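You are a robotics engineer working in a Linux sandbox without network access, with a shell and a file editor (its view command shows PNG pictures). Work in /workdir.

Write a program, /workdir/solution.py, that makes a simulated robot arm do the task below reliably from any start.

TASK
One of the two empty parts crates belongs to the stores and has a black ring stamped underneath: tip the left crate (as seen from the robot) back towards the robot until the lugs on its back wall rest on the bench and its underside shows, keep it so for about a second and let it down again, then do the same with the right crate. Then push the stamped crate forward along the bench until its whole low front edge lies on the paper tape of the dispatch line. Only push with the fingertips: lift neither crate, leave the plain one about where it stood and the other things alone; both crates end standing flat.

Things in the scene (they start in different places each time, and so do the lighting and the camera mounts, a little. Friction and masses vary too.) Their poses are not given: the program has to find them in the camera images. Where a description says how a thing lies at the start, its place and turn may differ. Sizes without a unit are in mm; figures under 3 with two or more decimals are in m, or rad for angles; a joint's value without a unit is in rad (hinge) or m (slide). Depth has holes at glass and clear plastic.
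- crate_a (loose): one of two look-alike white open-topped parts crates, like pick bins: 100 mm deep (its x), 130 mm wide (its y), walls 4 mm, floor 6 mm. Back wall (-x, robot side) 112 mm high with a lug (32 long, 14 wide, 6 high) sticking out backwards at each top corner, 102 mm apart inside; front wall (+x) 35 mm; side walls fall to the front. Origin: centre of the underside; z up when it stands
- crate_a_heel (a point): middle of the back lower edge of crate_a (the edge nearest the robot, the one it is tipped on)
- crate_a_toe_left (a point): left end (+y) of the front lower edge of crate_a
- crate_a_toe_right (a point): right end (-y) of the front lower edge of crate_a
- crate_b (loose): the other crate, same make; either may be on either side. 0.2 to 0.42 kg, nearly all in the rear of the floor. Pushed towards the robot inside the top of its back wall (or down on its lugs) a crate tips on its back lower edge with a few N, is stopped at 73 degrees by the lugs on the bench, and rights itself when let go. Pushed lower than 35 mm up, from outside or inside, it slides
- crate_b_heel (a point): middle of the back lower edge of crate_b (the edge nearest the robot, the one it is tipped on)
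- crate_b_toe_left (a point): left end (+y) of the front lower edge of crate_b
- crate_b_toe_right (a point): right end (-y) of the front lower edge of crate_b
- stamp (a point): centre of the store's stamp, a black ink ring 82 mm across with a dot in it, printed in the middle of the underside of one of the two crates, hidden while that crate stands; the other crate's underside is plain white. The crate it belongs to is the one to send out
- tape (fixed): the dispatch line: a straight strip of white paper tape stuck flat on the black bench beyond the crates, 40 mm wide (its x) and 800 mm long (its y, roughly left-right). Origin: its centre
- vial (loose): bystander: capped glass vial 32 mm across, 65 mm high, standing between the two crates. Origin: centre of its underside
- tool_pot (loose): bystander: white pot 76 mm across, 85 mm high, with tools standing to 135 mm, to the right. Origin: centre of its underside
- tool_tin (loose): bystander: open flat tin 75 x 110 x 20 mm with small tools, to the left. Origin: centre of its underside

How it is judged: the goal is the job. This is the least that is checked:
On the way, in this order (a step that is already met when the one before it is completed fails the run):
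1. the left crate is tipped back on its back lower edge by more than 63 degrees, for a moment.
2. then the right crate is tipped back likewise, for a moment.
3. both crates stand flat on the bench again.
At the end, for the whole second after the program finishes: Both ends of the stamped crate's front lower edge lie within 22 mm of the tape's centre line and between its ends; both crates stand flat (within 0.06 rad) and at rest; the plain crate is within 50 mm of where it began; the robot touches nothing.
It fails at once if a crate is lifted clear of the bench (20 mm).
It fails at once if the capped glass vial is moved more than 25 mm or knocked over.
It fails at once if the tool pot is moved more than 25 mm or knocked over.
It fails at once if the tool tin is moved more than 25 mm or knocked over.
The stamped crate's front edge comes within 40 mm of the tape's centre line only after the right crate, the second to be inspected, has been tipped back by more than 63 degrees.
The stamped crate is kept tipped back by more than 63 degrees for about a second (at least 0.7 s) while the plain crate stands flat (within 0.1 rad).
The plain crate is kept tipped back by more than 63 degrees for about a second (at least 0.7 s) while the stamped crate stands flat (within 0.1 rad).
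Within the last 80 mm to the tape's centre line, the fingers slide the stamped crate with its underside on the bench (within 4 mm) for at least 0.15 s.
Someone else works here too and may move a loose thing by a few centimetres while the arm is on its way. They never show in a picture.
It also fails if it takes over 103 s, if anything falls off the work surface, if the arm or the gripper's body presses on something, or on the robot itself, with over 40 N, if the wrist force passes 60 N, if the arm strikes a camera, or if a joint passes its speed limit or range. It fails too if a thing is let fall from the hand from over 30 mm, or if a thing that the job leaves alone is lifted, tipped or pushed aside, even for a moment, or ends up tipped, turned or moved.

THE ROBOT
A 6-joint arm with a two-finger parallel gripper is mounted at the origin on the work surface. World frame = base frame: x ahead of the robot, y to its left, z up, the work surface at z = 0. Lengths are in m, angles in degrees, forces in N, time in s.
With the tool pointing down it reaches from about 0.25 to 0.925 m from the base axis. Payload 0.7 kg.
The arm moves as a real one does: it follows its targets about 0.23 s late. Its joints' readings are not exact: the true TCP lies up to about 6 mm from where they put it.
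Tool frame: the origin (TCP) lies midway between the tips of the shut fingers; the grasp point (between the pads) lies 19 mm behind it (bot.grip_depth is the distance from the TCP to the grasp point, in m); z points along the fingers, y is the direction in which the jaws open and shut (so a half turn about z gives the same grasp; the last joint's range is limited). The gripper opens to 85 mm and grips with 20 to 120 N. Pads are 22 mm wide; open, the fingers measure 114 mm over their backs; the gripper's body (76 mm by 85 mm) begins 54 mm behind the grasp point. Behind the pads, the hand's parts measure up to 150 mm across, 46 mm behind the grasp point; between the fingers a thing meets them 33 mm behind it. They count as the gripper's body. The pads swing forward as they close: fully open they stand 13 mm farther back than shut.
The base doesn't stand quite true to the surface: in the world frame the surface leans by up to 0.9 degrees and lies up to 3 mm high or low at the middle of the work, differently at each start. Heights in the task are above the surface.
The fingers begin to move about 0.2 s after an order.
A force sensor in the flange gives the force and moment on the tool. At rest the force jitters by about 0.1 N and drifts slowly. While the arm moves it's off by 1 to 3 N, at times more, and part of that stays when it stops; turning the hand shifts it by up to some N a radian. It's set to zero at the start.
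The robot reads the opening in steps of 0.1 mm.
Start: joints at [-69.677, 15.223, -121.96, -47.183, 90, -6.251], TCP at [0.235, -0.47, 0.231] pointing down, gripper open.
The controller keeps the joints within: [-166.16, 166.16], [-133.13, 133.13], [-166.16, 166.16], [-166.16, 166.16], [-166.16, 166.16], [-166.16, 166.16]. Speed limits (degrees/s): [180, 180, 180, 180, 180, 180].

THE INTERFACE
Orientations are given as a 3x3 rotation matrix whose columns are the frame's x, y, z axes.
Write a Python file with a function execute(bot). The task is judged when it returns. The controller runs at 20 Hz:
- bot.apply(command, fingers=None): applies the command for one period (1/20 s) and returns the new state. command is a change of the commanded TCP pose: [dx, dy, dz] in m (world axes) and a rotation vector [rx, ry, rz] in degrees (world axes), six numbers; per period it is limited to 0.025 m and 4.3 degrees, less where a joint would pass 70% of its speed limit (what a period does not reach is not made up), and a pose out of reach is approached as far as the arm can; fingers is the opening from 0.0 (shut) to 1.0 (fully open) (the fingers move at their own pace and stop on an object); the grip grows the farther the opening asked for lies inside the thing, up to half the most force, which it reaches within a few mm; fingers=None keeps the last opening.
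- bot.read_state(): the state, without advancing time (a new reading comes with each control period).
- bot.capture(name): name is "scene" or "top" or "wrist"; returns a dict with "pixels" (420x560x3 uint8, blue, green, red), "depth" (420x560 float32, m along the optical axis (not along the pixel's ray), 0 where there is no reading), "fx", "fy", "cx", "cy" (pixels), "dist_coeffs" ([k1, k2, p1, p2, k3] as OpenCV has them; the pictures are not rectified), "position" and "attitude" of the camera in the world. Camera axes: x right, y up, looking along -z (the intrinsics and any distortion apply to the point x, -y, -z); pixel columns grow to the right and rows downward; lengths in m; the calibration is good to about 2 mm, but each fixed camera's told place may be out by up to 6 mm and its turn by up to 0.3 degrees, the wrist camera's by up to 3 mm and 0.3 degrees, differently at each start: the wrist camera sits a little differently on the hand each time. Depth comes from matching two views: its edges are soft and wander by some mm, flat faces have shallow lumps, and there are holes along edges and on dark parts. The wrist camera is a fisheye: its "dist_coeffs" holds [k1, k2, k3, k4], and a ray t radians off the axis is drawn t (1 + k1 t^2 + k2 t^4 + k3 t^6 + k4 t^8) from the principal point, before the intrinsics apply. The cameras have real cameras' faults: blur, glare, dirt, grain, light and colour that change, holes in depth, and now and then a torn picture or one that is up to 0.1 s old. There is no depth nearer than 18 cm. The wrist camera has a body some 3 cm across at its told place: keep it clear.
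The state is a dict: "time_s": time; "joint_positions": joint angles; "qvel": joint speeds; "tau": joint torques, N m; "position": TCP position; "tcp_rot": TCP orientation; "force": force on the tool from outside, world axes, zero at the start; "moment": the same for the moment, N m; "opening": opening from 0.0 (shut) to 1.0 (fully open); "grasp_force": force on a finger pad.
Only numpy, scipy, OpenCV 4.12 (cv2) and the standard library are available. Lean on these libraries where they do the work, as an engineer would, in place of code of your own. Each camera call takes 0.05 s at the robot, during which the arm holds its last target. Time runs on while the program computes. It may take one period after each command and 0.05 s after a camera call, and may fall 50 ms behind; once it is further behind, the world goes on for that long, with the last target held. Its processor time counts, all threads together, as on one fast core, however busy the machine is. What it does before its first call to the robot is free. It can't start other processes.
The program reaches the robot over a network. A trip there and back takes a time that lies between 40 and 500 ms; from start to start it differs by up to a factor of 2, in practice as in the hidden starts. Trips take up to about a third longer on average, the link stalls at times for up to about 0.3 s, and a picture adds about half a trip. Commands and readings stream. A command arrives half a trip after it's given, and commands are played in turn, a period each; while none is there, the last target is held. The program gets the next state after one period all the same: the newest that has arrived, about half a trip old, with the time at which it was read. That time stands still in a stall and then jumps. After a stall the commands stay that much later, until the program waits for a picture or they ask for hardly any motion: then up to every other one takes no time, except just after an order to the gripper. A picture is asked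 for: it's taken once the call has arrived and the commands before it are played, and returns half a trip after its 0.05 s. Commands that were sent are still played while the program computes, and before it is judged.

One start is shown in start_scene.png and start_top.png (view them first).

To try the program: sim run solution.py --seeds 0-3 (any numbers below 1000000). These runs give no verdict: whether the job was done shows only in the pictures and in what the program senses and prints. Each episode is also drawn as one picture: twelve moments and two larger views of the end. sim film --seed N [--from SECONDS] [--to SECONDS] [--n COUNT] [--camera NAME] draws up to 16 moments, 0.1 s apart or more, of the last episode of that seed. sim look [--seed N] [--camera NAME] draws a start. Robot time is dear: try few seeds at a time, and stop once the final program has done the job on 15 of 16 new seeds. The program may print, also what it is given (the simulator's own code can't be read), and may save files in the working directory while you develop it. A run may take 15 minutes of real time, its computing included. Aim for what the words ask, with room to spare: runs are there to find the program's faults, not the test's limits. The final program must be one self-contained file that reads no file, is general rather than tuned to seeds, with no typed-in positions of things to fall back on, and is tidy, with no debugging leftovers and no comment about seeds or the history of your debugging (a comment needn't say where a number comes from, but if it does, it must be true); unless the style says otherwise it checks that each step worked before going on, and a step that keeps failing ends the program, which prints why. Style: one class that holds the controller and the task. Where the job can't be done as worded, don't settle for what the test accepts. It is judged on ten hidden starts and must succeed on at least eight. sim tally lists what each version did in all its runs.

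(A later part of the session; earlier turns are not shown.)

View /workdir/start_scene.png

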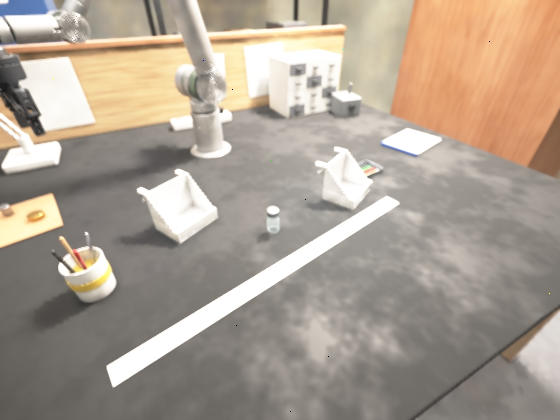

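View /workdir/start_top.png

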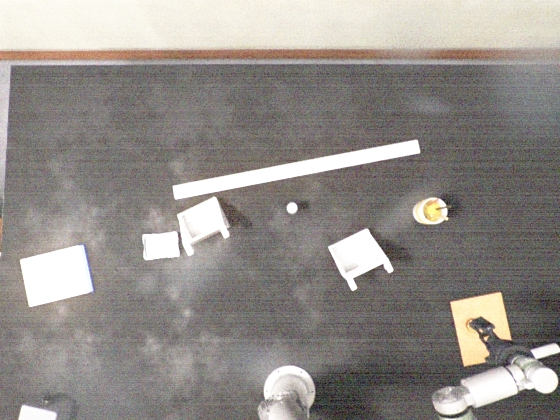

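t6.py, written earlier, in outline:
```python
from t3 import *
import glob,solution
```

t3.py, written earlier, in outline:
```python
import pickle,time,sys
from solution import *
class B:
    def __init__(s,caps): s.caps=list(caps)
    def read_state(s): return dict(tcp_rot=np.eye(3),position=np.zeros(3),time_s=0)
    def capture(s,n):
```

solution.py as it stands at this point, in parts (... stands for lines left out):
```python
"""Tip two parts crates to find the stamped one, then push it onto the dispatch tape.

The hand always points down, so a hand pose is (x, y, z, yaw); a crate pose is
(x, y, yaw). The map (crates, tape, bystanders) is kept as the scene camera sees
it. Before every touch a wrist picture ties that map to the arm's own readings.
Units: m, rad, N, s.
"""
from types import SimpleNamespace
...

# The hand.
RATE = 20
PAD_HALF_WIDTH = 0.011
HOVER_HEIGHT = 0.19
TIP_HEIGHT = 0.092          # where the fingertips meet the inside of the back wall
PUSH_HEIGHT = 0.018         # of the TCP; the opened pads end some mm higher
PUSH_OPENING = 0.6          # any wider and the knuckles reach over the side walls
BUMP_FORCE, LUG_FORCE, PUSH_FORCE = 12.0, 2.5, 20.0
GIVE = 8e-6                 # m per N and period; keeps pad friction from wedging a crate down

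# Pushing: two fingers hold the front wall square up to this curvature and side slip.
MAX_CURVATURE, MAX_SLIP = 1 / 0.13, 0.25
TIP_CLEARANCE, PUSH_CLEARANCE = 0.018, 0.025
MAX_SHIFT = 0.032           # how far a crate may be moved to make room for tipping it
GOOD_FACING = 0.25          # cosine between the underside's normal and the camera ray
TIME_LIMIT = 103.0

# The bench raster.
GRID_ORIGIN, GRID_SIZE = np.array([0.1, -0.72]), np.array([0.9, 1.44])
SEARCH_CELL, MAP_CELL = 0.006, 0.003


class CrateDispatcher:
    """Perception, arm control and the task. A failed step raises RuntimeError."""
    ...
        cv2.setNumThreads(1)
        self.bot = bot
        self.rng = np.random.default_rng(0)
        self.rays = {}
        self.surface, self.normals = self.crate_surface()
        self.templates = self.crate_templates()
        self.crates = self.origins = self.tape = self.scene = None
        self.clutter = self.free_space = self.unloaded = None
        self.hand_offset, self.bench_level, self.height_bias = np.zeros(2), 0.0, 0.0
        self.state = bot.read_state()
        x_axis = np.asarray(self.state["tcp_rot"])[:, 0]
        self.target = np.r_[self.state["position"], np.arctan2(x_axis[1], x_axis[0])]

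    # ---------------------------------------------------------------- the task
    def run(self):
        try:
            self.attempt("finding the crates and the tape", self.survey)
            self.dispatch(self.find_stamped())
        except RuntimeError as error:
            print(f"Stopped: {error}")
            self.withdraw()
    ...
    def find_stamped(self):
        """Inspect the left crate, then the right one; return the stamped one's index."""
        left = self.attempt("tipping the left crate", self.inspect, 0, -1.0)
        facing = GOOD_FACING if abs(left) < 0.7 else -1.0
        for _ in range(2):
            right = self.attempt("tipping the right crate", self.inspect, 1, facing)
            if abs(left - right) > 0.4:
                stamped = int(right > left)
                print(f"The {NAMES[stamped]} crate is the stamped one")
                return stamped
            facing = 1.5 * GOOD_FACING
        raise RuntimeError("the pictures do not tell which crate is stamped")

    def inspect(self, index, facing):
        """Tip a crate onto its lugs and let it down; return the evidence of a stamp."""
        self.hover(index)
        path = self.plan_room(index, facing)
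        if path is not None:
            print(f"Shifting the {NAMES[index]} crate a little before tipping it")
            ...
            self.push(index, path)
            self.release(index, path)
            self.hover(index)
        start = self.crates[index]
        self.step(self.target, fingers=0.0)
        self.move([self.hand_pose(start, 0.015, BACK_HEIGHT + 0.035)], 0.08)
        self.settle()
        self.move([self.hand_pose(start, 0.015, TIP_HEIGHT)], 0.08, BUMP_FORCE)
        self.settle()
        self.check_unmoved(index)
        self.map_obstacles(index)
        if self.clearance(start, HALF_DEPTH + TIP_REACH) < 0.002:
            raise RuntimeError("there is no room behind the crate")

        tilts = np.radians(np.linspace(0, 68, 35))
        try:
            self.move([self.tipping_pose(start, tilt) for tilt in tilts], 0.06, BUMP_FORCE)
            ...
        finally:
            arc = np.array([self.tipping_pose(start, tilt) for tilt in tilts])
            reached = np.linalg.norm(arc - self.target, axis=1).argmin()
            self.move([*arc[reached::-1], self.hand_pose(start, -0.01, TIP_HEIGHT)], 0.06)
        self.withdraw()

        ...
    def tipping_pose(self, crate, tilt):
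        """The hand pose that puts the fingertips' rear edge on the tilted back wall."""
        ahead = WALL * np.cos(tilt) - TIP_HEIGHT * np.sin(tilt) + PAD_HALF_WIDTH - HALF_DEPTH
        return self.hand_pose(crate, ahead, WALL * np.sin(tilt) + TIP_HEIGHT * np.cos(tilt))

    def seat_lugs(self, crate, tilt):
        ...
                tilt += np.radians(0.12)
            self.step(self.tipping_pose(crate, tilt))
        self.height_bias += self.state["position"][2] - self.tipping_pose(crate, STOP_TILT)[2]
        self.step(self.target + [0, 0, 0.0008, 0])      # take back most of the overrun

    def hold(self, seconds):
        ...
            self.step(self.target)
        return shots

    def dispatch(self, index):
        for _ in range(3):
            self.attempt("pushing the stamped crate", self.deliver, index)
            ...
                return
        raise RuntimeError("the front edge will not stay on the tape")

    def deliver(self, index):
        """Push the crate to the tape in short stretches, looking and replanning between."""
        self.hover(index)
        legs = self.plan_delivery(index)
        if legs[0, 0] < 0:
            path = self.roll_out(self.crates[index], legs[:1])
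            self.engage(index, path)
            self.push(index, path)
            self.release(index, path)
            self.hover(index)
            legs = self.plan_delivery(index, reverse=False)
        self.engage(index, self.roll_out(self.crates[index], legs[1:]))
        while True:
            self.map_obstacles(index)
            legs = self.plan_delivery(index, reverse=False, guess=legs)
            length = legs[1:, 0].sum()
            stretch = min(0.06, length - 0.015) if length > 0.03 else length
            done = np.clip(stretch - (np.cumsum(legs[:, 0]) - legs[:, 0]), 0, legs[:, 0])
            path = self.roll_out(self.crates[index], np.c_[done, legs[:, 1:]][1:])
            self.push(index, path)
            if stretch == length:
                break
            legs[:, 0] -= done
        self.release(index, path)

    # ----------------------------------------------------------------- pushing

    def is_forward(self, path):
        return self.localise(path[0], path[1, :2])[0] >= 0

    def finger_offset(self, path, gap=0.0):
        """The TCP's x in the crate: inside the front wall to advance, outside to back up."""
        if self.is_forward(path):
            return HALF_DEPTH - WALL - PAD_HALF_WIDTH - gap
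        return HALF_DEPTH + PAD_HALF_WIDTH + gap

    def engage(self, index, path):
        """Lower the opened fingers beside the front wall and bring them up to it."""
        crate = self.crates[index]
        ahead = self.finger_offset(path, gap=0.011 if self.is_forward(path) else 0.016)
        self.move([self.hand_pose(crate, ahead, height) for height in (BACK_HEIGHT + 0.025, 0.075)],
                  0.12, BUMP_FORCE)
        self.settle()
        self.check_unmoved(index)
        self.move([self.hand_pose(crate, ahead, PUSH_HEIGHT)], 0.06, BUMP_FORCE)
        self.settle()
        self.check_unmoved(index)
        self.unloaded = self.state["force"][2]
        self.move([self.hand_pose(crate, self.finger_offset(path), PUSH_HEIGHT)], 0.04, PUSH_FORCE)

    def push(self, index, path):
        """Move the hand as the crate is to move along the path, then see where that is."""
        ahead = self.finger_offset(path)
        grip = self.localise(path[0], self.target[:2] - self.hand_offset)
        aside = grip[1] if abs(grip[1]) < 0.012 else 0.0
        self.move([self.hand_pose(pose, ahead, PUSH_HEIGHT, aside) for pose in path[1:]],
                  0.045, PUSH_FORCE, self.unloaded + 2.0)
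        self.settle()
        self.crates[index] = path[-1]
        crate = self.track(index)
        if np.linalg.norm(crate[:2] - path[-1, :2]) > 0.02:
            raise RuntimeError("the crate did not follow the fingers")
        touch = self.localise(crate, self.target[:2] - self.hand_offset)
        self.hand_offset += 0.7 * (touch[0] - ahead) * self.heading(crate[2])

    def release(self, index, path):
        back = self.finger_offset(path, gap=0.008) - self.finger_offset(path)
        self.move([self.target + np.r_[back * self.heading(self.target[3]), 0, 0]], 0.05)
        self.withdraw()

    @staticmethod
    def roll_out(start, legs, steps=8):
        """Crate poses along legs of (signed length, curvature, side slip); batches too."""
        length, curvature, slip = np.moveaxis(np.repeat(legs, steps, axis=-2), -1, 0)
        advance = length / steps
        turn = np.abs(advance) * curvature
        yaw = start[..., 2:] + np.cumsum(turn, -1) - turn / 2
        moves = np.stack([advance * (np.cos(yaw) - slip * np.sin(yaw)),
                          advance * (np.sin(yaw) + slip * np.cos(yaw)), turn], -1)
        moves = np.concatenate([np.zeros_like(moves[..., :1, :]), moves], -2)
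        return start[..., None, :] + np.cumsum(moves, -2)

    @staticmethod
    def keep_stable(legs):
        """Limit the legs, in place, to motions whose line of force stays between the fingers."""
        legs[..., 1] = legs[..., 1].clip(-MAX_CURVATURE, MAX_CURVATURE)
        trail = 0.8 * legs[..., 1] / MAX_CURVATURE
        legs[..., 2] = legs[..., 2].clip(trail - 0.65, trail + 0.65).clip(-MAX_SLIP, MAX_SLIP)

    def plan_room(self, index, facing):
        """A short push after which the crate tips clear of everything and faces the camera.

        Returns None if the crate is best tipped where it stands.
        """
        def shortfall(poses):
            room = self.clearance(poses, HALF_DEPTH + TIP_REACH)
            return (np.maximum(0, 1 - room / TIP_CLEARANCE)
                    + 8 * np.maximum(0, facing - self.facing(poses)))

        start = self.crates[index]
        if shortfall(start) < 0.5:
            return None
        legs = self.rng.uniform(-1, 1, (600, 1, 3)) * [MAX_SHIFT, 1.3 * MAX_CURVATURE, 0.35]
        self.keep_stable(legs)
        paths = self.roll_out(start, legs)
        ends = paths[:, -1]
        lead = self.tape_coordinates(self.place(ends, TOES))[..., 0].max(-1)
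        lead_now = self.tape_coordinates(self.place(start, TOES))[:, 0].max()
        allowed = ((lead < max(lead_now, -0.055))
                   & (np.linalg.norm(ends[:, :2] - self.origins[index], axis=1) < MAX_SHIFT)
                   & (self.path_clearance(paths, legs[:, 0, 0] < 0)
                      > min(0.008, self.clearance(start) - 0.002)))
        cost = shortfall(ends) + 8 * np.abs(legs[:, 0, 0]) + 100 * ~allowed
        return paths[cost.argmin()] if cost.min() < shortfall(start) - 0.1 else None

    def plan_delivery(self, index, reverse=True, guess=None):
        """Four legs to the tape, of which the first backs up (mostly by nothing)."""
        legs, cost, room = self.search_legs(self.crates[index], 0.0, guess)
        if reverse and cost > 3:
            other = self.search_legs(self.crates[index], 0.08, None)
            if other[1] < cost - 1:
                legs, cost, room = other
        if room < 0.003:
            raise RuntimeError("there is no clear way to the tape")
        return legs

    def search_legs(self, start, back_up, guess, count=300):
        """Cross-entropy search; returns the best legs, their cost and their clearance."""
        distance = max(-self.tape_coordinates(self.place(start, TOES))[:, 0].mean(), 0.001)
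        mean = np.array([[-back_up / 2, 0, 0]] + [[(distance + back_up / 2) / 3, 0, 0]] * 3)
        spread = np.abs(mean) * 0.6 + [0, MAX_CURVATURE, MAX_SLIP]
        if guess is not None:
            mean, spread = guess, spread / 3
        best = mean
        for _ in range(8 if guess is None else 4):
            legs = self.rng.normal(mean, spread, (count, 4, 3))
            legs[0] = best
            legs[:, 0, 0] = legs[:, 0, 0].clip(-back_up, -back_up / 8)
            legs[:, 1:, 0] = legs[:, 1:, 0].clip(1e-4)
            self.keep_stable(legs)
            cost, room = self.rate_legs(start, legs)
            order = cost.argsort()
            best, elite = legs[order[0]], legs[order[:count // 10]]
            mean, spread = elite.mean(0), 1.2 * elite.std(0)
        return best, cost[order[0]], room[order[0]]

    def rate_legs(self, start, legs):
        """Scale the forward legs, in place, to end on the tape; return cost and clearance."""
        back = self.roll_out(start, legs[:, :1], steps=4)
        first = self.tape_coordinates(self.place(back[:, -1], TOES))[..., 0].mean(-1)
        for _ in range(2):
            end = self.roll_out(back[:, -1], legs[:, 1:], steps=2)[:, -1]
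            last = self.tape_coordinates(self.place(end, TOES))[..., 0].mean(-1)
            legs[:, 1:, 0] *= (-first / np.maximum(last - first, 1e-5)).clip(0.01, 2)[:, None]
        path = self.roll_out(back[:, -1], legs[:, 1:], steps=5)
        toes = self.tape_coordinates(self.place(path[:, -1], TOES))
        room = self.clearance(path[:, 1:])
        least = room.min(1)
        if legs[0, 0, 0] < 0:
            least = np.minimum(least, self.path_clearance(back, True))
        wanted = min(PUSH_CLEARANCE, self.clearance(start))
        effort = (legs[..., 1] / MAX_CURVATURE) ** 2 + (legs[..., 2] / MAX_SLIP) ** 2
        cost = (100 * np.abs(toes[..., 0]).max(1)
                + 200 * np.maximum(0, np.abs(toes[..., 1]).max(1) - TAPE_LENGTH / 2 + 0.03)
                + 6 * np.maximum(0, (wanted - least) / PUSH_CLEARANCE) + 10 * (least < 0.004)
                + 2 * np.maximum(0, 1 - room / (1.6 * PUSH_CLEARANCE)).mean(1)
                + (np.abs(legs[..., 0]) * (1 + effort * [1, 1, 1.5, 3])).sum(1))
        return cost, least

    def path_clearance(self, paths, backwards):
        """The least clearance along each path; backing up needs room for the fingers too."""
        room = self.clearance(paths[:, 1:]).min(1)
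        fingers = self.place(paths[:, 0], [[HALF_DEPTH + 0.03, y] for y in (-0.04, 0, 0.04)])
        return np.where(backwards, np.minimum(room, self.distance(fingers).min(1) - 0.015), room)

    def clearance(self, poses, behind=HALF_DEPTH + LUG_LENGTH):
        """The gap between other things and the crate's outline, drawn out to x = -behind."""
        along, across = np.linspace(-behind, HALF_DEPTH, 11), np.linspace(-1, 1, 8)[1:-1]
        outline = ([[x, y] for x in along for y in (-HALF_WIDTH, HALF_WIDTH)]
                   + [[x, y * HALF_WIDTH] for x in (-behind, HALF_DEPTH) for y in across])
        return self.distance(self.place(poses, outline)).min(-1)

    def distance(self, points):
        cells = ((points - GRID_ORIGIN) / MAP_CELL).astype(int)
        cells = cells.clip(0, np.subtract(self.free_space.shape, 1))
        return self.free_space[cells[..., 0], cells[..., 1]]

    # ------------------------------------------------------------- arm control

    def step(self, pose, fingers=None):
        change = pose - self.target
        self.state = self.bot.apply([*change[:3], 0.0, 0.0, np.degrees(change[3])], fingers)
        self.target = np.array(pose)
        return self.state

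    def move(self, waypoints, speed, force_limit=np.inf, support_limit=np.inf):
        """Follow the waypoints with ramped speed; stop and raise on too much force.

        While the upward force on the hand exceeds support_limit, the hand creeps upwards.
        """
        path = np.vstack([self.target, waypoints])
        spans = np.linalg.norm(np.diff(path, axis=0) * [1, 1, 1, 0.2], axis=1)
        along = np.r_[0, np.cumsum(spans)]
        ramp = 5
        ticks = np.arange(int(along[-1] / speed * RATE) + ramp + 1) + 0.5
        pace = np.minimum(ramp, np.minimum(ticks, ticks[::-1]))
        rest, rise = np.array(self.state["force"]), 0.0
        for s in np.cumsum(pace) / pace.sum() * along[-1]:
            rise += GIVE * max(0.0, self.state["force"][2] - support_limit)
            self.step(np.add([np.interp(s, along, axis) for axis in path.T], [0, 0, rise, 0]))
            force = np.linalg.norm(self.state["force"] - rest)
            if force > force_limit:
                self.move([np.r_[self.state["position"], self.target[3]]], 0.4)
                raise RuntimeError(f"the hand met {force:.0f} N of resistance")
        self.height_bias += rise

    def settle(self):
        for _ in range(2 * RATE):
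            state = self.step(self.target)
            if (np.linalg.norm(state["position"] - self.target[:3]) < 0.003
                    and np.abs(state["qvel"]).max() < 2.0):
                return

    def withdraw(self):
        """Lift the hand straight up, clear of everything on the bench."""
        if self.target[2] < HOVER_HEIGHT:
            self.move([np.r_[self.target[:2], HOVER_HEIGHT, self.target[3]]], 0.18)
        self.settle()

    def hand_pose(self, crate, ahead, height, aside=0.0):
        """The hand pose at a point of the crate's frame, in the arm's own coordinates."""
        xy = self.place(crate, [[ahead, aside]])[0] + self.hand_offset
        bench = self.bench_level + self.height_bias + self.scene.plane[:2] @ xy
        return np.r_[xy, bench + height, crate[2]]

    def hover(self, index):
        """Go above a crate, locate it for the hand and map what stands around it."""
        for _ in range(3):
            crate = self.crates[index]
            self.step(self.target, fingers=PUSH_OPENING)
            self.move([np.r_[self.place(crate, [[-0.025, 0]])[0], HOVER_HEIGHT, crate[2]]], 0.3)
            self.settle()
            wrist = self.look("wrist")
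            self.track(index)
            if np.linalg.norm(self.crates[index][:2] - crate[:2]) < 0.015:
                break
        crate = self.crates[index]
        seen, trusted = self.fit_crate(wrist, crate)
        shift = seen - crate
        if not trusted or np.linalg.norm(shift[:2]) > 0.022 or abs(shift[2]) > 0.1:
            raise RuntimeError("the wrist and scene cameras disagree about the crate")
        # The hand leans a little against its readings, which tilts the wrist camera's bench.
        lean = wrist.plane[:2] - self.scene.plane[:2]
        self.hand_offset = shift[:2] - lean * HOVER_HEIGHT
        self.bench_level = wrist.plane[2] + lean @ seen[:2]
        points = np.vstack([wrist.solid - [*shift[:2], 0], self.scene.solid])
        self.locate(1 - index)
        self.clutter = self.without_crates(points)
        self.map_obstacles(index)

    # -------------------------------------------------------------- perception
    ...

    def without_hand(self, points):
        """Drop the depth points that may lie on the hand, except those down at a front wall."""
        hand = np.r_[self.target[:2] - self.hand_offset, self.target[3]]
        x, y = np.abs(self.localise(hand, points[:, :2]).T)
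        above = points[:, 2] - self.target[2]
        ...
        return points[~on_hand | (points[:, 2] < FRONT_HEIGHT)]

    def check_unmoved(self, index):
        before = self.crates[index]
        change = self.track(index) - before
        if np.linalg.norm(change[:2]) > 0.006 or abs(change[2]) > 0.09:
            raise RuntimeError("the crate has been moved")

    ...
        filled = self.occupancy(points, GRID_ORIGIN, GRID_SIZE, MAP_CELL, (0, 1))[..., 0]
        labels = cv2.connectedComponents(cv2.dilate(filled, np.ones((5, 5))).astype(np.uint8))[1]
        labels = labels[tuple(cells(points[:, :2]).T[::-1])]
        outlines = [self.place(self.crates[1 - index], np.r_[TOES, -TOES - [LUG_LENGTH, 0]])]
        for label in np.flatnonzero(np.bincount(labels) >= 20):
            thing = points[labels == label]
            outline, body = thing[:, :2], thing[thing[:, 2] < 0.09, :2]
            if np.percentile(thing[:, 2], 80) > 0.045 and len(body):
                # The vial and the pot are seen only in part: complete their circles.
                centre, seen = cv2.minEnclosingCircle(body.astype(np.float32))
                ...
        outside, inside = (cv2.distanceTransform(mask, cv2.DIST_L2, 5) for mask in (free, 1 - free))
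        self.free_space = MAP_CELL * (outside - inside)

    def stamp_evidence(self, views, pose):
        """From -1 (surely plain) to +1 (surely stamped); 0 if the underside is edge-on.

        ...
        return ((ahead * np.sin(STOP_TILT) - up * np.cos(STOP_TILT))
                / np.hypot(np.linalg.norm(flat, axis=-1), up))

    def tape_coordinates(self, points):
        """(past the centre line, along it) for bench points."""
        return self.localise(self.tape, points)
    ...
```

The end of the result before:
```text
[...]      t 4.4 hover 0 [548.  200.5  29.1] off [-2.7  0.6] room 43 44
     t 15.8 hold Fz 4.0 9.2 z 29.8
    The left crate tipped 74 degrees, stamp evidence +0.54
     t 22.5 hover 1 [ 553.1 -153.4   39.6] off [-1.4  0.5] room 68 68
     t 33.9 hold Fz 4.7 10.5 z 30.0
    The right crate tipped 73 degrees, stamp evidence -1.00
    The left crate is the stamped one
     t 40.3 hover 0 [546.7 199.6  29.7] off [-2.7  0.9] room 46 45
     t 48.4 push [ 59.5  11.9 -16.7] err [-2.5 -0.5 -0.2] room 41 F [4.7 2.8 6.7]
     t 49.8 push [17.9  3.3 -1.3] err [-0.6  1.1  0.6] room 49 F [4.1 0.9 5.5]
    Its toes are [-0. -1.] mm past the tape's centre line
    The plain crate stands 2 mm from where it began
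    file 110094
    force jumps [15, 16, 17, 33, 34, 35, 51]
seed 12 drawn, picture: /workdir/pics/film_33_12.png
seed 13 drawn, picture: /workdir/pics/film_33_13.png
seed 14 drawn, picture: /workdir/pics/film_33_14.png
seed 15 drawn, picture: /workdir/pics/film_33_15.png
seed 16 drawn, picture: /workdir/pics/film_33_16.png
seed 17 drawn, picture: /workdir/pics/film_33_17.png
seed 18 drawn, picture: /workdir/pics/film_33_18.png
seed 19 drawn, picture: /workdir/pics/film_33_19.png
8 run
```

```bash
cd /workdir; cat > t7.py <<'E'
from t6 import *
rows=[]
for k in sys.argv[1:]:
    log,maps,caps=load(k); s=CrateDispatcher(B(caps)); s.free_space,s.crates,s.tape,i=maps[-1]
    im=draw(s,[([s.crates[i]],(0,0,255),.117),([s.crates[i]],(0,255,0),.0)]); im=np.vstack([im,im[:10]*0])
    rows.append(np.hstack([im,caps[1]['pixels'],[c for c in caps if c['name']=='wrist'][-2]['pixels']]))
cv2.imwrite('m.png',np.vstack(rows))
E
python3 t7.py 107780 109173 108769
```

View /workdir/m.png

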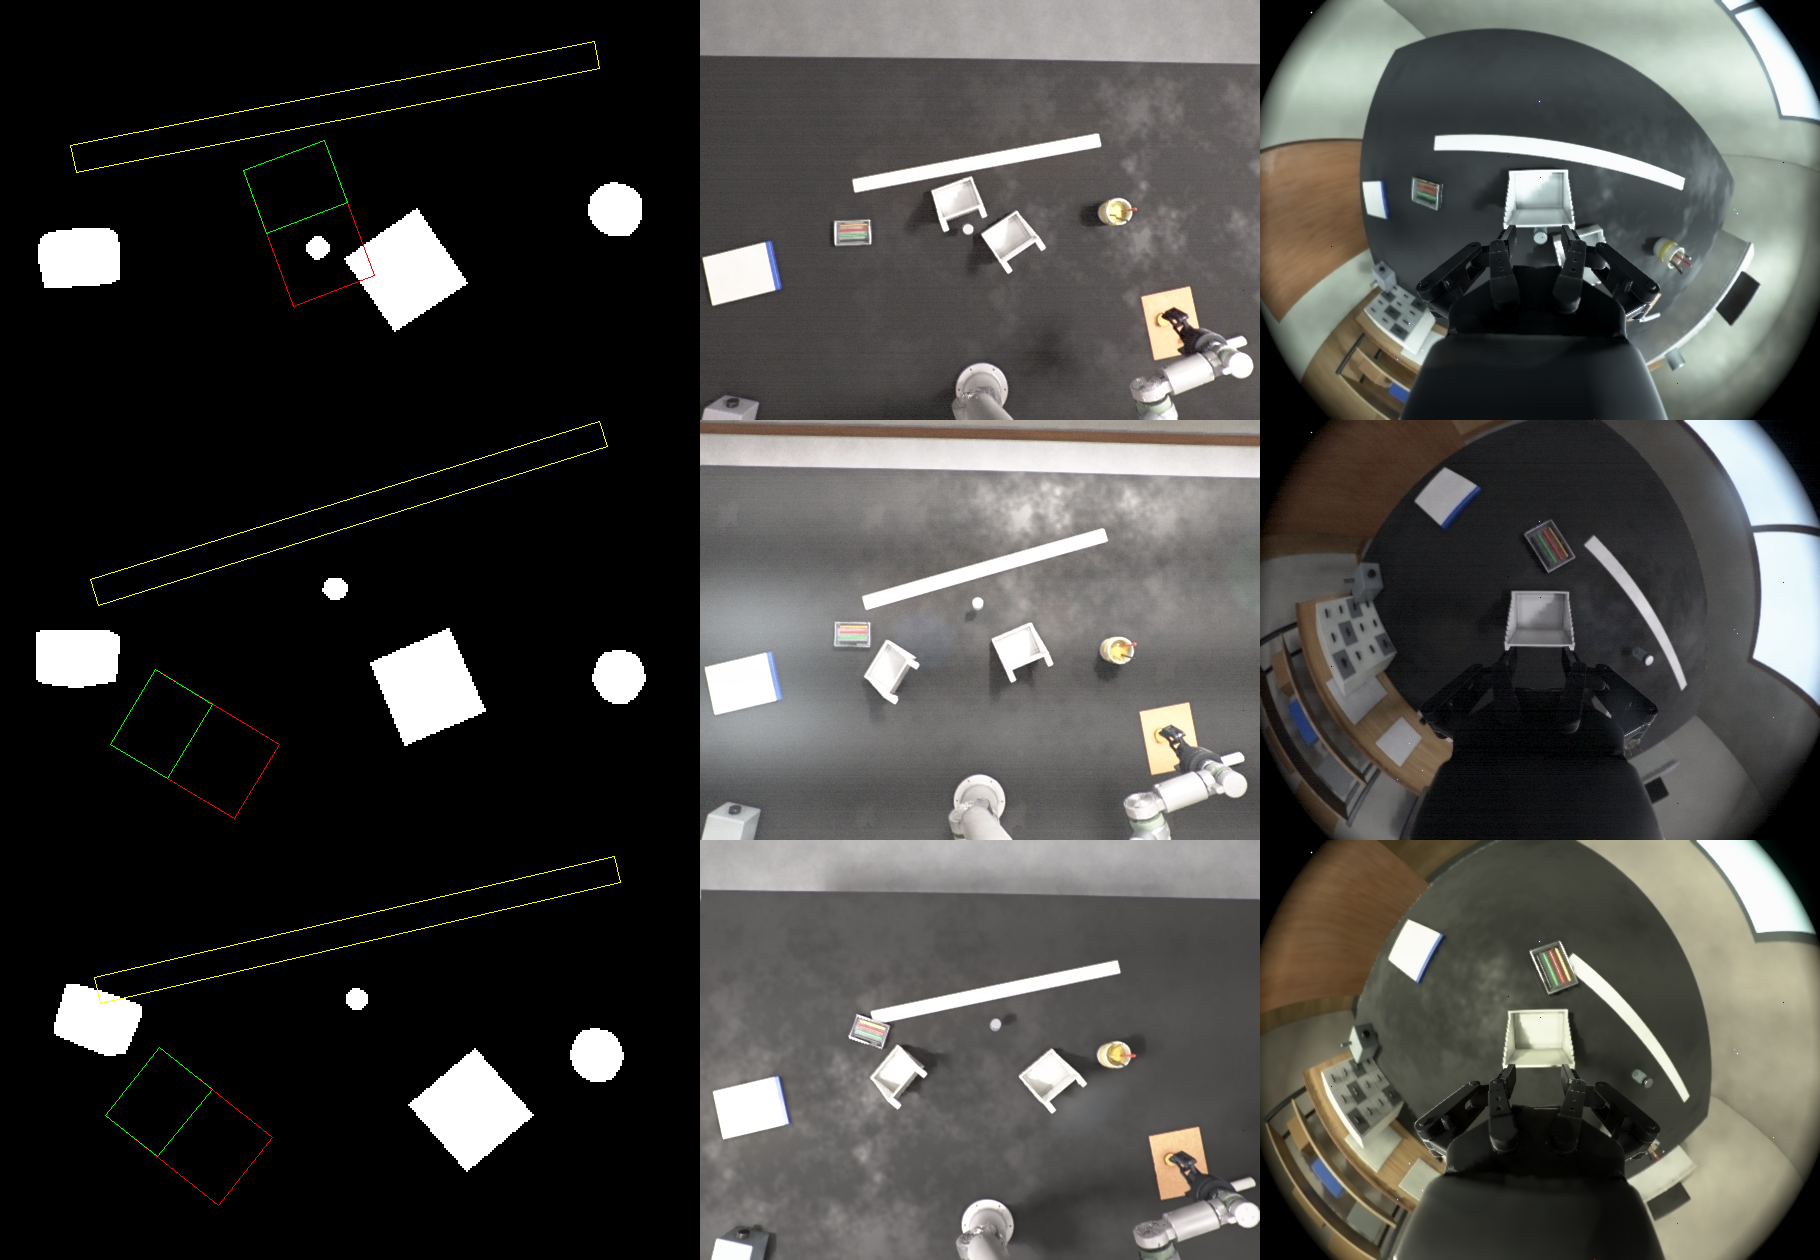

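```bash
cd /workdir; cp solution.py v1.py; cat > ed.py <<'E'
s=open('solution.py').read()
def rep(a,b):
    global s
    assert s.count(a)==1,a
    s=s.replace(a,b)
def cut(a,b,new):
    global s
    i=s.index(a); j=s.index(b,i); s=s[:i]+new+s[j:]
rep('''The hand always points down, so a hand pose is (x, y, z, yaw); a crate pose is
(x, y, yaw). The map (crates, tape, bystanders) is kept as the scene camera sees
it. Before every touch a wrist picture ties that map to the arm's own readings.
Units: m, rad, N, s.''','''A hand pose is (x, y, z, yaw, lean from pointing down); a crate pose is (x, y, yaw).
The map (crates, tape, bystanders) is kept as the scene camera sees it. Before every
touch a wrist picture ties that map to the arm's own readings. Units: m, rad, N, s.''')
rep('PAD_HALF_WIDTH = 0.011\n','PAD_HALF_WIDTH = 0.011\nINNER_REACH, MAX_WRIST_TURN = 0.23, np.radians(145)\nSIDE_LEAN = np.radians(28)  # keeps the gripper\'s body off a side wall\n')
cut('# Pushing: two fingers','GOOD_FACING','''# Planning.
MAX_SLIP = 0.25             # sideways travel of a pushed crate per forward travel
TIP_CLEARANCE, PUSH_CLEARANCE = 0.018, 0.025
MAX_SHUNT = 0.11            # the longest push that only makes room
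HOME_RADIUS = 0.032         # the plain crate must end this near to where it began
KEEP_OFF_TAPE = 0.055       # from the centre line, until both crates are inspected
''')
rep('SEARCH_CELL, MAP_CELL = 0.006, 0.003\n','SEARCH_CELL, MAP_CELL = 0.006, 0.003\nALL, TALL = 0, 1            # map layers: every obstacle, and those taller than the vial\n')
rep('''        self.crates = self.origins''','''        self.body = np.r_[self.patch(-HALF_DEPTH - WALL, HALF_DEPTH, -HALF_WIDTH, HALF_WIDTH, ALL),
                          self.patch(-HALF_DEPTH - LUG_LENGTH, -HALF_DEPTH, -HALF_WIDTH, HALF_WIDTH, TALL)]
        self.sweep = self.patch(-HALF_DEPTH - TIP_REACH, HALF_DEPTH / 2, -HALF_WIDTH, HALF_WIDTH, ALL)
        self.forward, *self.shunts = self.push_faces()
        self.crates = self.origins''')
rep('np.arctan2(x_axis[1], x_axis[0])]','np.arctan2(x_axis[1], x_axis[0]), 0.0]')
rep('''            self.dispatch(self.find_stamped())
''','''            stamped = self.find_stamped()
            self.attempt("pushing the stamped crate to the tape", self.deliver, stamped)
            self.attempt("leaving the plain crate in its place", self.restore, 1 - stamped)
            print("Done")
''')
cut('        path = self.plan_room(index, facing)','        start = self.crates[index]','''        for _ in range(2):
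            plan = self.plan_room(index, facing)
            if plan is None:
                break
            print(f"Shifting the {NAMES[index]} crate before tipping it")
            self.shunt(index, *plan)

''')
cut('        self.step(self.target, fingers=0.0)','        tilts = np','''        self.step(self.target, fingers=0.0)
        self.move([self.hand_pose(start, (0.015, 0), BACK_HEIGHT + 0.035)], 0.08)
        self.settle()
        self.move([self.hand_pose(start, (0.015, 0), TIP_HEIGHT)], 0.08, BUMP_FORCE)
        self.settle()
        self.check_unmoved(index)
        self.map_obstacles(index)
        if self.clearance(start, self.sweep) < 0.002:
            raise RuntimeError("there is no room behind the crate")

''')
rep('self.hand_pose(start, -0.01, TIP','self.hand_pose(start, (-0.01, 0), TIP')
rep('self.hand_pose(crate, ahead, WALL','self.hand_pose(crate, (ahead, 0), WALL')
rep('[0, 0, 0.0008, 0]','[0, 0, 0.0008, 0, 0]')
rep('[0, 0, rise, 0]','[0, 0, rise, 0, 0]')
rep('[1, 1, 1, 0.2]','[1, 1, 1, 0.25, 0.25]')
rep('np.r_[self.state["position"], self.target[3]]','np.r_[self.state["position"], self.target[3:]]')
rep('HOVER_HEIGHT, self.target[3]]','HOVER_HEIGHT, self.target[3:]]')
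rep('''            self.move([np.r_[self.place(crate, [[-0.025, 0]])[0], HOVER_HEIGHT, crate[2]]], 0.3)
''','''            self.move([np.r_[self.place(crate, [[-0.025, 0]])[0], HOVER_HEIGHT, crate[2], 0]], 0.3)
''')
cut('    def dispatch(self','    # ------------------------------------------------------------- arm control','''    def deliver(self, index):
        """Push the crate to the tape in short stretches, looking and replanning between."""
        self.hover(index)
        for _ in range(2):
            face, legs = self.plan_delivery(index)
            if face is self.forward:
                break
            print("Shunting the stamped crate to get a clear run at the tape")
            self.shunt(index, face, self.roll_out(self.crates[index], legs[:1], face))
            legs[0, 0] = 0.0
        self.engage(index, self.forward)
        while True:
            self.map_obstacles(index)
            legs, _, clear = self.search_legs(self.crates[index], self.forward, legs)
            if not clear:
                raise RuntimeError("the way to the tape is blocked")
            length = legs[:, 0].sum()
            stretch = min(0.06, length - 0.015) if length > 0.03 else length
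            done = np.clip(stretch - (np.cumsum(legs[:, 0]) - legs[:, 0]), 0, legs[:, 0])
            path = self.roll_out(self.crates[index], np.c_[done, legs[:, 1:]], self.forward)
            self.push(index, self.forward, path)
            if stretch == length:
                break
            legs[:, 0] -= done
        self.release(self.forward)
        self.check_flat(index)
        gaps = self.toes(self.crates[index])[:, 0]
        print(f"The toes are {np.round(gaps * 1000)} mm past the tape's centre line")
        if np.abs(gaps).max() > 0.3 * TAPE_WIDTH:
            raise RuntimeError("the front edge is not well on the tape")

    def restore(self, index):
        """Push the plain crate back if making room took it away from its place."""
        self.locate(index)
        if index in self.shunted and self.strayed(index, self.crates[index]) > HOME_RADIUS:
            self.hover(index)
            self.shunt(index, *self.plan_return(index))
            if self.strayed(index, self.crates[index]) > HOME_RADIUS:
                raise RuntimeError("the crate is still too far from where it began")
        print(f"The plain crate stands {self.strayed(index, self.crates[index]) * 1000:.0f} mm "
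              "from where it began")

    # ----------------------------------------------------------------- pushing

    def push_faces(self):
        """The ways of pushing a crate with two spread fingers: forward, back, left, right.

        In the crate's frame: direction of travel, TCP at the touch, gap left in coming down,
        the wall's lead over the centre of friction, tightest turn, the hand's turn and lean,
        and the room that crate and hand take up.
        """
        x, y = HALF_DEPTH, HALF_WIDTH
        faces = [
            SimpleNamespace(direction=0.0, touch=(x - WALL - PAD_HALF_WIDTH, 0), gap=0.011,
                            lead=0.046, curvature=1 / 0.13, turn=0.0, lean=0.0,
                            outline=np.r_[self.body, self.patch(x, x + 0.025, -0.045, 0.045, TALL)]),
            SimpleNamespace(direction=np.pi, touch=(x + PAD_HALF_WIDTH, 0), gap=0.014,
                            lead=-0.07, curvature=1 / 0.13, turn=0.0, lean=0.0,
                            outline=np.r_[self.body, self.patch(x, x + 0.036, -0.058, 0.058, ALL),
                                          self.patch(x, x + 0.065, -0.068, 0.068, TALL)])]
        for side in (-1, 1):
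            faces.append(SimpleNamespace(
                direction=-side * np.pi / 2, touch=(-0.01, side * (y + 0.008)), gap=0.014,
                lead=-y, curvature=1 / 0.16, turn=-side * np.pi / 2, lean=SIDE_LEAN,
                outline=np.r_[self.body, self.patch(-0.068, 0.048, side * y, side * (y + 0.07), ALL),
                              self.patch(-0.078, 0.058, side * y, side * (y + 0.125), TALL)]))
        return faces

    def pushing_pose(self, crate, face, height=PUSH_HEIGHT, back=0.0, aside=0.0):
        point = self.place(np.r_[face.touch, face.direction], [[-back, aside]])[0]
        return self.hand_pose(crate, point, height) + [0, 0, 0, face.turn, face.lean]

    def shunt(self, index, face, path):
        """One push from start to end, after which the hand hovers over the crate again."""
        self.engage(index, face)
        self.shunted.add(index)
        self.push(index, face, path)
        self.release(face)
        self.hover(index)

    def engage(self, index, face):
        """Lower the spread fingers beside a wall and bring them up to it."""
        crate = self.crates[index]
        if face.turn:
            self.move([self.pushing_pose(crate, face, HOVER_HEIGHT, face.gap)], 0.3)
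            self.settle()
        self.move([self.pushing_pose(crate, face, height, face.gap)
                   for height in (BACK_HEIGHT + 0.025, 0.075)], 0.12, BUMP_FORCE)
        self.settle()
        self.check_unmoved(index)
        self.move([self.pushing_pose(crate, face, back=face.gap)], 0.06, BUMP_FORCE)
        self.settle()
        self.check_unmoved(index)
        self.crates[index] = crate
        self.unloaded = self.state["force"][2]
        self.move([self.pushing_pose(crate, face)], 0.04, PUSH_FORCE)

    def push(self, index, face, path):
        """Move the hand as the crate is to move along the path, then see where the crate is."""
        def misfit(crate):
            """The hand's place against its ideal touch: (along the push, along the wall)."""
            ideal = np.r_[self.pushing_pose(crate, face)[:2], crate[2] + face.direction]
            return self.localise(ideal, self.target[:2])

        aside = np.clip(misfit(path[0])[1], -0.012, 0.012)
        self.move([self.pushing_pose(pose, face, aside=aside) for pose in path[1:]],
                  0.045, PUSH_FORCE, self.unloaded + 2.0)
        self.settle()
        self.crates[index] = path[-1]
        if face is self.forward and self.locate(index):
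            crate = self.crates[index]
            if np.linalg.norm(crate[:2] - path[-1, :2]) > 0.02:
                raise RuntimeError("the crate did not follow the fingers")
            self.hand_offset += 0.7 * misfit(crate)[0] * self.heading(crate[2])

    def release(self, face):
        away = -0.009 * self.heading(self.target[3] - face.turn + face.direction)
        self.move([self.target + [*away, 0, 0, 0]], 0.05)
        self.withdraw()

    # ---------------------------------------------------------------- planning

    @staticmethod
    def roll_out(start, legs, face, steps=6):
        """Crate poses along legs of (length, curvature, side slip); takes batches too."""
        length, curvature, slip = np.moveaxis(np.repeat(legs, steps, axis=-2), -1, 0)
        advance = length / steps
        turn = advance * curvature
        yaw = start[..., 2:] + face.direction + np.cumsum(turn, -1) - turn / 2
        moves = np.stack([advance * (np.cos(yaw) - slip * np.sin(yaw)),
                          advance * (np.sin(yaw) + slip * np.cos(yaw)), turn], -1)
        moves = np.concatenate([np.zeros_like(moves[..., :1, :]), moves], -2)
        return start[..., None, :] + np.cumsum(moves, -2)

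    @staticmethod
    def keep_stable(legs, face):
        """Limit the legs, in place, to motions whose line of force stays between the fingers."""
        legs[..., 1] = legs[..., 1].clip(-face.curvature, face.curvature)
        lever, half_span = 0.036 * legs[..., 1] / face.curvature, 0.030
        middle, play = lever / face.lead, half_span / abs(face.lead)
        legs[..., 2] = legs[..., 2].clip(middle - play, middle + play).clip(-MAX_SLIP, MAX_SLIP)

    def best_shunt(self, index, rate):
        """The clear single push with the least cost, as (cost, face, path); rate scores its end."""
        start, options = self.crates[index], []
        for face in (self.forward, *self.shunts):
            legs = self.rng.uniform([0.005, -1.3 * face.curvature, -1.3 * MAX_SLIP],
                                    [MAX_SHUNT, 1.3 * face.curvature, 1.3 * MAX_SLIP], (400, 1, 3))
            self.keep_stable(legs, face)
            paths = self.roll_out(start, legs, face)
            clear = self.path_room(paths, face).min(1) > self.least_room(start, 0.008)
            cost = np.where(clear, rate(paths[:, -1]) + 6 * legs[:, 0, 0] + 0.3 * face.lean, np.inf)
            options.append((cost.min(), face, paths[cost.argmin()]))
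        return min(options, key=lambda option: option[0])

    def plan_room(self, index, facing):
        """A push after which the crate tips clear of everything and shows the camera its underside.

        Returns None if the crate is best tipped where it stands.
        """
        start = self.crates[index]
        limit = max(self.toes(start)[:, 0].max(), -KEEP_OFF_TAPE)

        def shortfall(poses):
            room = self.clearance(poses, self.sweep)
            return (np.maximum(0, 1 - room / TIP_CLEARANCE) + 2 * (room < 0.005)
                    + 8 * np.maximum(0, facing - self.facing(poses)))

        def rate(poses):
            return (shortfall(poses) + 0.6 * (self.strayed(index, poses) > HOME_RADIUS - 0.004)
                    + 100 * (self.toes(poses)[..., 0].max(-1) > limit))

        if shortfall(start) < 0.55:
            return None
        cost, face, path = self.best_shunt(index, rate)
        return (face, path) if cost < shortfall(start) - 0.1 else None

    def plan_return(self, index):
        cost, face, path = self.best_shunt(index, lambda poses: 30 * self.strayed(index, poses))
        if not np.isfinite(cost):
            raise RuntimeError("there is no clear way back")
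        return face, path

    def plan_delivery(self, index):
        """Four legs to the tape and the face for the first; the others are pushed forward."""
        start, face = self.crates[index], self.forward
        legs, cost, clear = self.search_legs(start, face)
        if cost > 3:
            cost -= 1       # a shunt has to be worth its time
            for shunt in self.shunts:
                option = self.search_legs(start, shunt)
                if option[1] < cost:
                    face, (legs, cost, clear) = shunt, option
        if not clear:
            raise RuntimeError("there is no clear way to the tape")
        return face, legs

    def search_legs(self, start, face, guess=None, count=250):
        """Cross-entropy search; returns the best legs, their cost and whether they are clear."""
        longest = 0.0 if face is self.forward else MAX_SHUNT
        distance = max(-self.toes(start)[:, 0].mean(), 0.001)
        mean = np.array([[longest / 2, 0, 0]] + [[(distance + longest / 2) / 3, 0, 0]] * 3)
        spread = 0.6 * mean + [0, face.curvature, MAX_SLIP]
        if guess is not None:
            mean, spread = guess, spread / 2
        best = mean
        for _ in range(8 if guess is None else 5):
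            legs = self.rng.normal(mean, spread, (count, 4, 3))
            legs[0] = best
            legs[:, 0, 0] = legs[:, 0, 0].clip(longest / 10, longest)
            legs[:, 1:, 0] = legs[:, 1:, 0].clip(1e-4)
            self.keep_stable(legs[:, :1], face)
            self.keep_stable(legs[:, 1:], self.forward)
            cost, clear = self.rate_legs(start, legs, face)
            order = cost.argsort()
            best, elite = legs[order[0]], legs[order[:count // 10]]
            mean, spread = elite.mean(0), 1.2 * elite.std(0)
        return best, cost[order[0]], clear[order[0]]

    def rate_legs(self, start, legs, face):
        """Scale the forward legs, in place, to end on the tape; return cost and clearness."""
        shunt = self.roll_out(start, legs[:, :1], face, steps=4)
        first = self.toes(shunt[:, -1])[..., 0].mean(-1)
        for _ in range(2):
            end = self.roll_out(shunt[:, -1], legs[:, 1:], self.forward, steps=2)[:, -1]
            gained = self.toes(end)[..., 0].mean(-1) - first
            legs[:, 1:, 0] *= (-first / np.maximum(gained, 1e-5)).clip(0.01, 2)[:, None]
        path = self.roll_out(shunt[:, -1], legs[:, 1:], self.forward, steps=5)
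        room = self.path_room(path, self.forward)
        least = room.min(1)
        if face is not self.forward:
            least = np.minimum(least, self.path_room(shunt, face).min(1))
        clear = least > self.least_room(start, 0.005)
        across, along = np.abs(self.toes(path[:, -1])).max(1).T
        effort = (legs[..., 1] / self.forward.curvature) ** 2 + (legs[..., 2] / MAX_SLIP) ** 2
        cost = (100 * across + 400 * np.maximum(0, across - 0.008)
                + 200 * np.maximum(0, along - TAPE_LENGTH / 2 + 0.03)
                + 6 * np.maximum(0, self.least_room(start, PUSH_CLEARANCE) - least) / PUSH_CLEARANCE
                + 2 * np.maximum(0, 1 - room / (1.6 * PUSH_CLEARANCE)).mean(1) + 30 * ~clear
                + (legs[..., 0] * (1 + effort * [1, 1, 1.5, 3])).sum(1))
        return cost, clear

    def least_room(self, start, wanted):
        """The clearance to ask of a path: as wanted, unless the crate starts with less."""
        return min(wanted, self.clearance(start, self.forward.outline) - MAP_CELL)

    def path_room(self, paths, face):
        """The clearance of crate and hand at each pose; negative beyond the wrist's range."""
        x, y = np.moveaxis(self.place(paths, [face.touch])[..., 0, :], -1, 0)
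        in_range = np.abs(paths[..., 2] + face.turn - np.arctan2(y, x)) < MAX_WRIST_TURN
        return np.where(in_range, self.clearance(paths, face.outline), -0.1)

    def clearance(self, poses, outline):
        """The least gap between obstacles and (x, y, layer) points in each pose's frame."""
        cells = ((self.place(poses, outline[:, :2]) - GRID_ORIGIN) / MAP_CELL).astype(int)
        cells = cells.clip(0, np.subtract(self.free_space.shape[1:], 1))
        return self.free_space[outline[:, 2].astype(int), cells[..., 0], cells[..., 1]].min(-1)

''')
rep('self.rays = {}','self.rays, self.shunted = {}, set()')
rep('''        change = pose - self.target
        self.state = self.bot.apply([*change[:3], 0.0, 0.0, np.degrees(change[3])], fingers)
''','''        turn = self.hand_turn(pose) * self.hand_turn(self.target).inv()
        self.state = self.bot.apply([*(pose - self.target)[:3], *turn.as_rotvec(degrees=True)], fingers)
''')
rep('''    def hand_pose(self, crate, ahead, height, aside=0.0):
        """The hand pose at a point''','''    def hand_pose(self, crate, point, height):
        """The upright hand pose at a point''')
rep('self.place(crate, [[ahead, aside]])[0]','self.place(crate, [point])[0]')
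rep('bench + height, crate[2]]','bench + height, crate[2], 0.0]')
cut('        hand = np.r_[self.target[:2] - self.hand','        on_hand =','''        tcp = self.target[:3] - [*self.hand_offset, 0]
        x, y, above = ((points - tcp) @ self.hand_turn(self.target).as_matrix()).T
        x, y = np.abs(x), np.abs(y)
''')
rep('''        before = self.crates[index]
        change = self.track(index) - before
''','''        """Raise if the crate is seen away from where the hand expects it."""
        before = self.crates[index]
        self.locate(index)
        change = self.crates[index] - before
''')
cut('        outlines = [self.place(self.crates[1','    def stamp_evidence','''        other = self.crates[1 - index]
        obstacles = [(ALL, self.place(other, self.body[self.body[:, 2] == ALL, :2])),
                     (TALL, self.place(other, self.body[self.body[:, 0] < 0.015, :2])),
                     (ALL, INNER_REACH * circle)]
        for label in np.flatnonzero(np.bincount(labels) >= 20):
            thing = points[labels == label]
            outline, body = thing[:, :2], thing[thing[:, 2] < 0.09, :2]
            height = np.percentile(thing[:, 2], 80)
            if height > 0.045 and len(body):
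                # The vial and the pot are seen only in part: complete their circles.
                centre, seen = cv2.minEnclosingCircle(body.astype(np.float32))
                radius = VIAL_RADIUS if seen < (VIAL_RADIUS + POT_RADIUS) / 2 else POT_RADIUS
                outline = np.r_[outline, centre + radius * circle]
            obstacles.append((TALL if np.percentile(thing[:, 2], 95) > 0.075 else ALL, outline))
        free = np.ones((2, *filled.shape), np.uint8)
        for top_layer, outline in obstacles:
            for layer in free[:top_layer + 1]:
                cv2.fillConvexPoly(layer, cv2.convexHull(cells(outline)), 0)
        self.free_space = MAP_CELL * np.array([cv2.distanceTransform(layer, cv2.DIST_L2, 5)
                                               - cv2.distanceTransform(1 - layer, cv2.DIST_L2, 5)
                                               for layer in free])

''')
rep('''            height = np.percentile(thing[:, 2], 80)
            if height > 0.045 and''','''            if np.percentile(thing[:, 2], 80) > 0.045 and''')
rep('        other = self.crates[1 - index]\n','        other, circle = self.crates[1 - index], self.heading(np.linspace(0, 2 * np.pi, 32))\n')
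cut('    def tape_coordinates','    @staticmethod\n    def crate_frame','''    def toes(self, poses):
        """Both ends of the front edge as (past the tape's centre line, along it)."""
        return self.localise(self.tape, self.place(poses, TOES))

    def strayed(self, index, poses):
        return np.linalg.norm(poses[..., :2] - self.origins[index], axis=-1)

    @staticmethod
    def patch(x0, x1, y0, y1, layer, spacing=0.022):
        """(x, y, layer) points that cover a rectangle, closer together than the vial is wide."""
        xs, ys = (np.linspace(a, b, int(np.ceil(abs(b - a) / spacing)) + 1) for a, b in ((x0, x1), (y0, y1)))
        return np.stack(np.meshgrid(xs, ys, layer), -1).reshape(-1, 3)

    @staticmethod
    def hand_turn(pose):
        """The hand's rotation from pointing straight down at yaw zero."""
        return Rotation.from_euler("ZY", [pose[3], -pose[4]])

''')
open('solution.py','w').write(s)
s=open('wrap.txt').read()
rep('s.clearance(s.crates[i])*1000),round(s.clearance(s.crates[i],.167)','s.clearance(s.crates[i],s.body)*1000),round(s.clearance(s.crates[i],s.sweep)')
rep('def push(s,i,path)','def push(s,i,face,path)'); rep('push(i,path)','push(i,face,path)')
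rep("'push',","'push',round(np.degrees(face.direction)),"); rep("s.clearance(s.crates[i])*1000),'F'","s.clearance(s.crates[i],s.body)*1000),'to',_f(path[-1]),'F'")
open('wrap.txt','w').write(s)
E
python3 ed.py
cat > mc.py <<'E'
# offline planner check on synthetic layouts
import sys,time
from t3 import *
from multiprocessing import Pool
def layout(r,s):
    while True:
        L=np.array([r.uniform(.39,.62),r.uniform(.055,.30),0]); L[2]=np.arctan2(L[1],L[0])+np.radians(r.uniform(-1,26))
        R=np.array([r.uniform(.41,.59),r.uniform(-.24,-.06),0]); R[2]=np.arctan2(R[1],R[0])+np.radians(r.uniform(37,63))
        tape=np.array([r.uniform(.695,.735),r.uniform(-.01,.025),np.radians(r.uniform(9,18))]); s.tape=tape
        v=np.array([r.uniform(.48,.70),r.uniform(-.06,.07)]); p=np.array([r.uniform(.5,.62),r.uniform(-.43,-.35)]); t=np.array([r.uniform(.47,.59),r.uniform(.35,.47),r.uniform(-.35,.35)])
        d=lambda c,rad,h:np.array([[c[0]+a,c[1]+b,h] for a in np.arange(-rad,rad,.003) for b in np.arange(-rad,rad,.003) if a*a+b*b<=rad*rad])
        tin=s.place(t,s.patch(-.0375,.0375,-.055,.055,0,.004)[:,:2])
        pts=np.r_[d(v,.016,.065),d(p,.04,.085),np.c_[tin,np.full(len(tin),.018)]]
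        s.crates=[L,R]; s.origins=[L[:2],R[:2]]; s.clutter=pts; st=r.integers(2); ok=s.toes(s.crates[st])[:,0].max()<-.055
        for i in (0,1): s.map_obstacles(i); ok&=s.clearance(s.crates[i],s.body)>.008
        if ok: return st
def one(k):
    r=np.random.default_rng(k); s=CrateDispatcher(B([])); s.scene=SimpleNamespace(solid=np.zeros((0,3)),eye=np.array([1.085,-.25,.5])); st=layout(r,s); ev=[]; c0=[f(c) for c in s.crates]; T=0
    try:
        for i in (0,1):
            s.map_obstacles(i); facing=GOOD_FACING if i and s.facing(s.crates[0])<.205 else -1
            for _ in range(2):
                p=s.plan_room(i,facing)
                if p is None: break
                ev.append(f'room{i}:{np.degrees(p[0].direction):.0f}'); s.crates[i]=p[1][-1]
            if s.clearance(s.crates[i],s.sweep)<.002: raise RuntimeError(f'tip{i}')
        s.map_obstacles(st)
        for _ in range(2):
            t0=time.process_time(); face,legs=s.plan_delivery(st); T=max(T,time.process_time()-t0)
            if face is s.forward: break
            ev.append(f'shunt{st}:{np.degrees(face.direction):.0f}'); s.crates[st]=s.roll_out(s.crates[st],legs[:1],face)[-1]; legs[0,0]=0
        legs,c,clear=s.search_legs(s.crates[st],s.forward,legs); path=s.roll_out(s.crates[st],legs,s.forward); s.crates[st]=path[-1]
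        room=s.clearance(path,s.body).min(); e=abs(s.toes(path[-1])).max(0)
        if not clear or e[0]>.012 or e[1]>.39: raise RuntimeError(f'deliver {e}')
        if room<.012: ev.append(f'tight{room*1000:.0f}')
        i=1-st; s.map_obstacles(i)
        for _ in range(2):
            if s.strayed(i,s.crates[i])>HOME_RADIUS: p=s.plan_return(i); s.crates[i]=p[1][-1]; ev.append('return')
        if s.strayed(i,s.crates[i])>.045: raise RuntimeError('return')
    except RuntimeError as e: return k,False,ev,str(e),c0,T
    return k,True,ev,'',c0,T
if __name__=='__main__':
    with Pool(4) as p: R=p.map(one,range(int(sys.argv[1])))
    for r in R:
        if not r[1] or len(r[2])>1: print(r)
    from collections import Counter
    print(np.mean([r[1] for r in R]),Counter(e for r in R for e in r[2]),max(r[-1] for r in R))
E
time OMP_NUM_THREADS=1 python3 mc.py 400
```

```text
(12, False, [], 'tip0', [array([598.4, 124.2,  16.7]), array([580.5, -70.2,  42.5])], 0)
(48, False, ['room1:180'], 'there is no clear way to the tape', [array([475.7, 289.6,  46.5]), array([588.4, -70. ,  51.3])], 0)
(60, False, [], 'there is no clear way to the tape', [array([464.6,  61.7,   8. ]), array([588.3, -84.6,  43.1])], 0)
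(85, False, [], 'there is no clear way to the tape', [array([400.2, 170.6,  34.6]), array([496.1, -81.6,  48.3])], 0)
(101, True, ['room0:90', 'return'], '', [array([607. , 143.1,  33.5]), array([ 516.4, -187. ,   41.1])], 0.23357220300000137)
(117, True, ['room1:0', 'room1:180'], '', [array([464.3, 171.2,  21.9]), array([ 574.2, -216.6,   34.7])], 0.3535732009999961)
(121, True, ['room0:90', 'return'], '', [array([535.5, 128. ,  34.7]), array([ 514.5, -133.2,   43.1])], 0.1853218890000008)
(133, False, [], 'there is no clear way to the tape', [array([501.9, 111.6,  36.5]), array([556.8, -83.2,  36. ])], 0)
(142, True, ['room0:0', 'tight8'], '', [array([395.1,  81.3,  28.1]), array([ 582.9, -101.3,   50.8])], 1.8107634949999962)
(145, True, ['room0:90', 'shunt1:-90'], '', [array([528.1, 120.8,  35.4]), array([447.7, -81.5,  44.4])], 1.465033089000002)
(166, True, ['room0:90', 'shunt1:-90'], '', [array([554.7,  96.5,  27.9]), array([451.6, -70.4,  45.6])], 1.5326621970000005)
(240, True, ['room0:90', 'return', 'return'], '', [array([576.8,  88.2,  33.3]), array([ 427.6, -184.3,   34.3])], 0.38353446499999677)
(251, True, ['room1:0', 'return'], '', [array([417.8, 159.6,  46.7]), array([ 587.4, -215.7,   41.5])], 0.2268904479999989)
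(258, True, ['room0:90', 'tight9'], '', [array([519.4,  57.1,  16.2]), array([ 421.9, -103.7,   44.3])], 0.3033029549999995)
(275, True, ['room0:0', 'shunt1:180'], '', [array([391.1, 117.7,  30.1]), array([414. , -87.3,  45.8])], 1.8142760879999997)
(299, False, [], 'tip0', [array([553.8, 148.7,  14.8]), array([ 539.5, -125.8,   37. ])], 0)
(315, False, ['room1:0'], 'there is no clear way to the tape', [array([586.4, 124.5,  31.3]), array([585.9, -61. ,  52.7])], 0)
0.9825 Counter({'shunt1:-90': 28, 'shunt0:-90': 23, 'room0:90': 13, 'shunt1:180': 9, 'room1:180': 8, 'room0:0': 7, 'return': 5, 'room1:0': 5, 'room0:180': 3, 'tight11': 3, 'tight8': 3, 'tight9': 2, 'shunt0:90': 1}) 2.089812063

real	1m41.916s
user	6m1.415s
sys	0m18.944s
```

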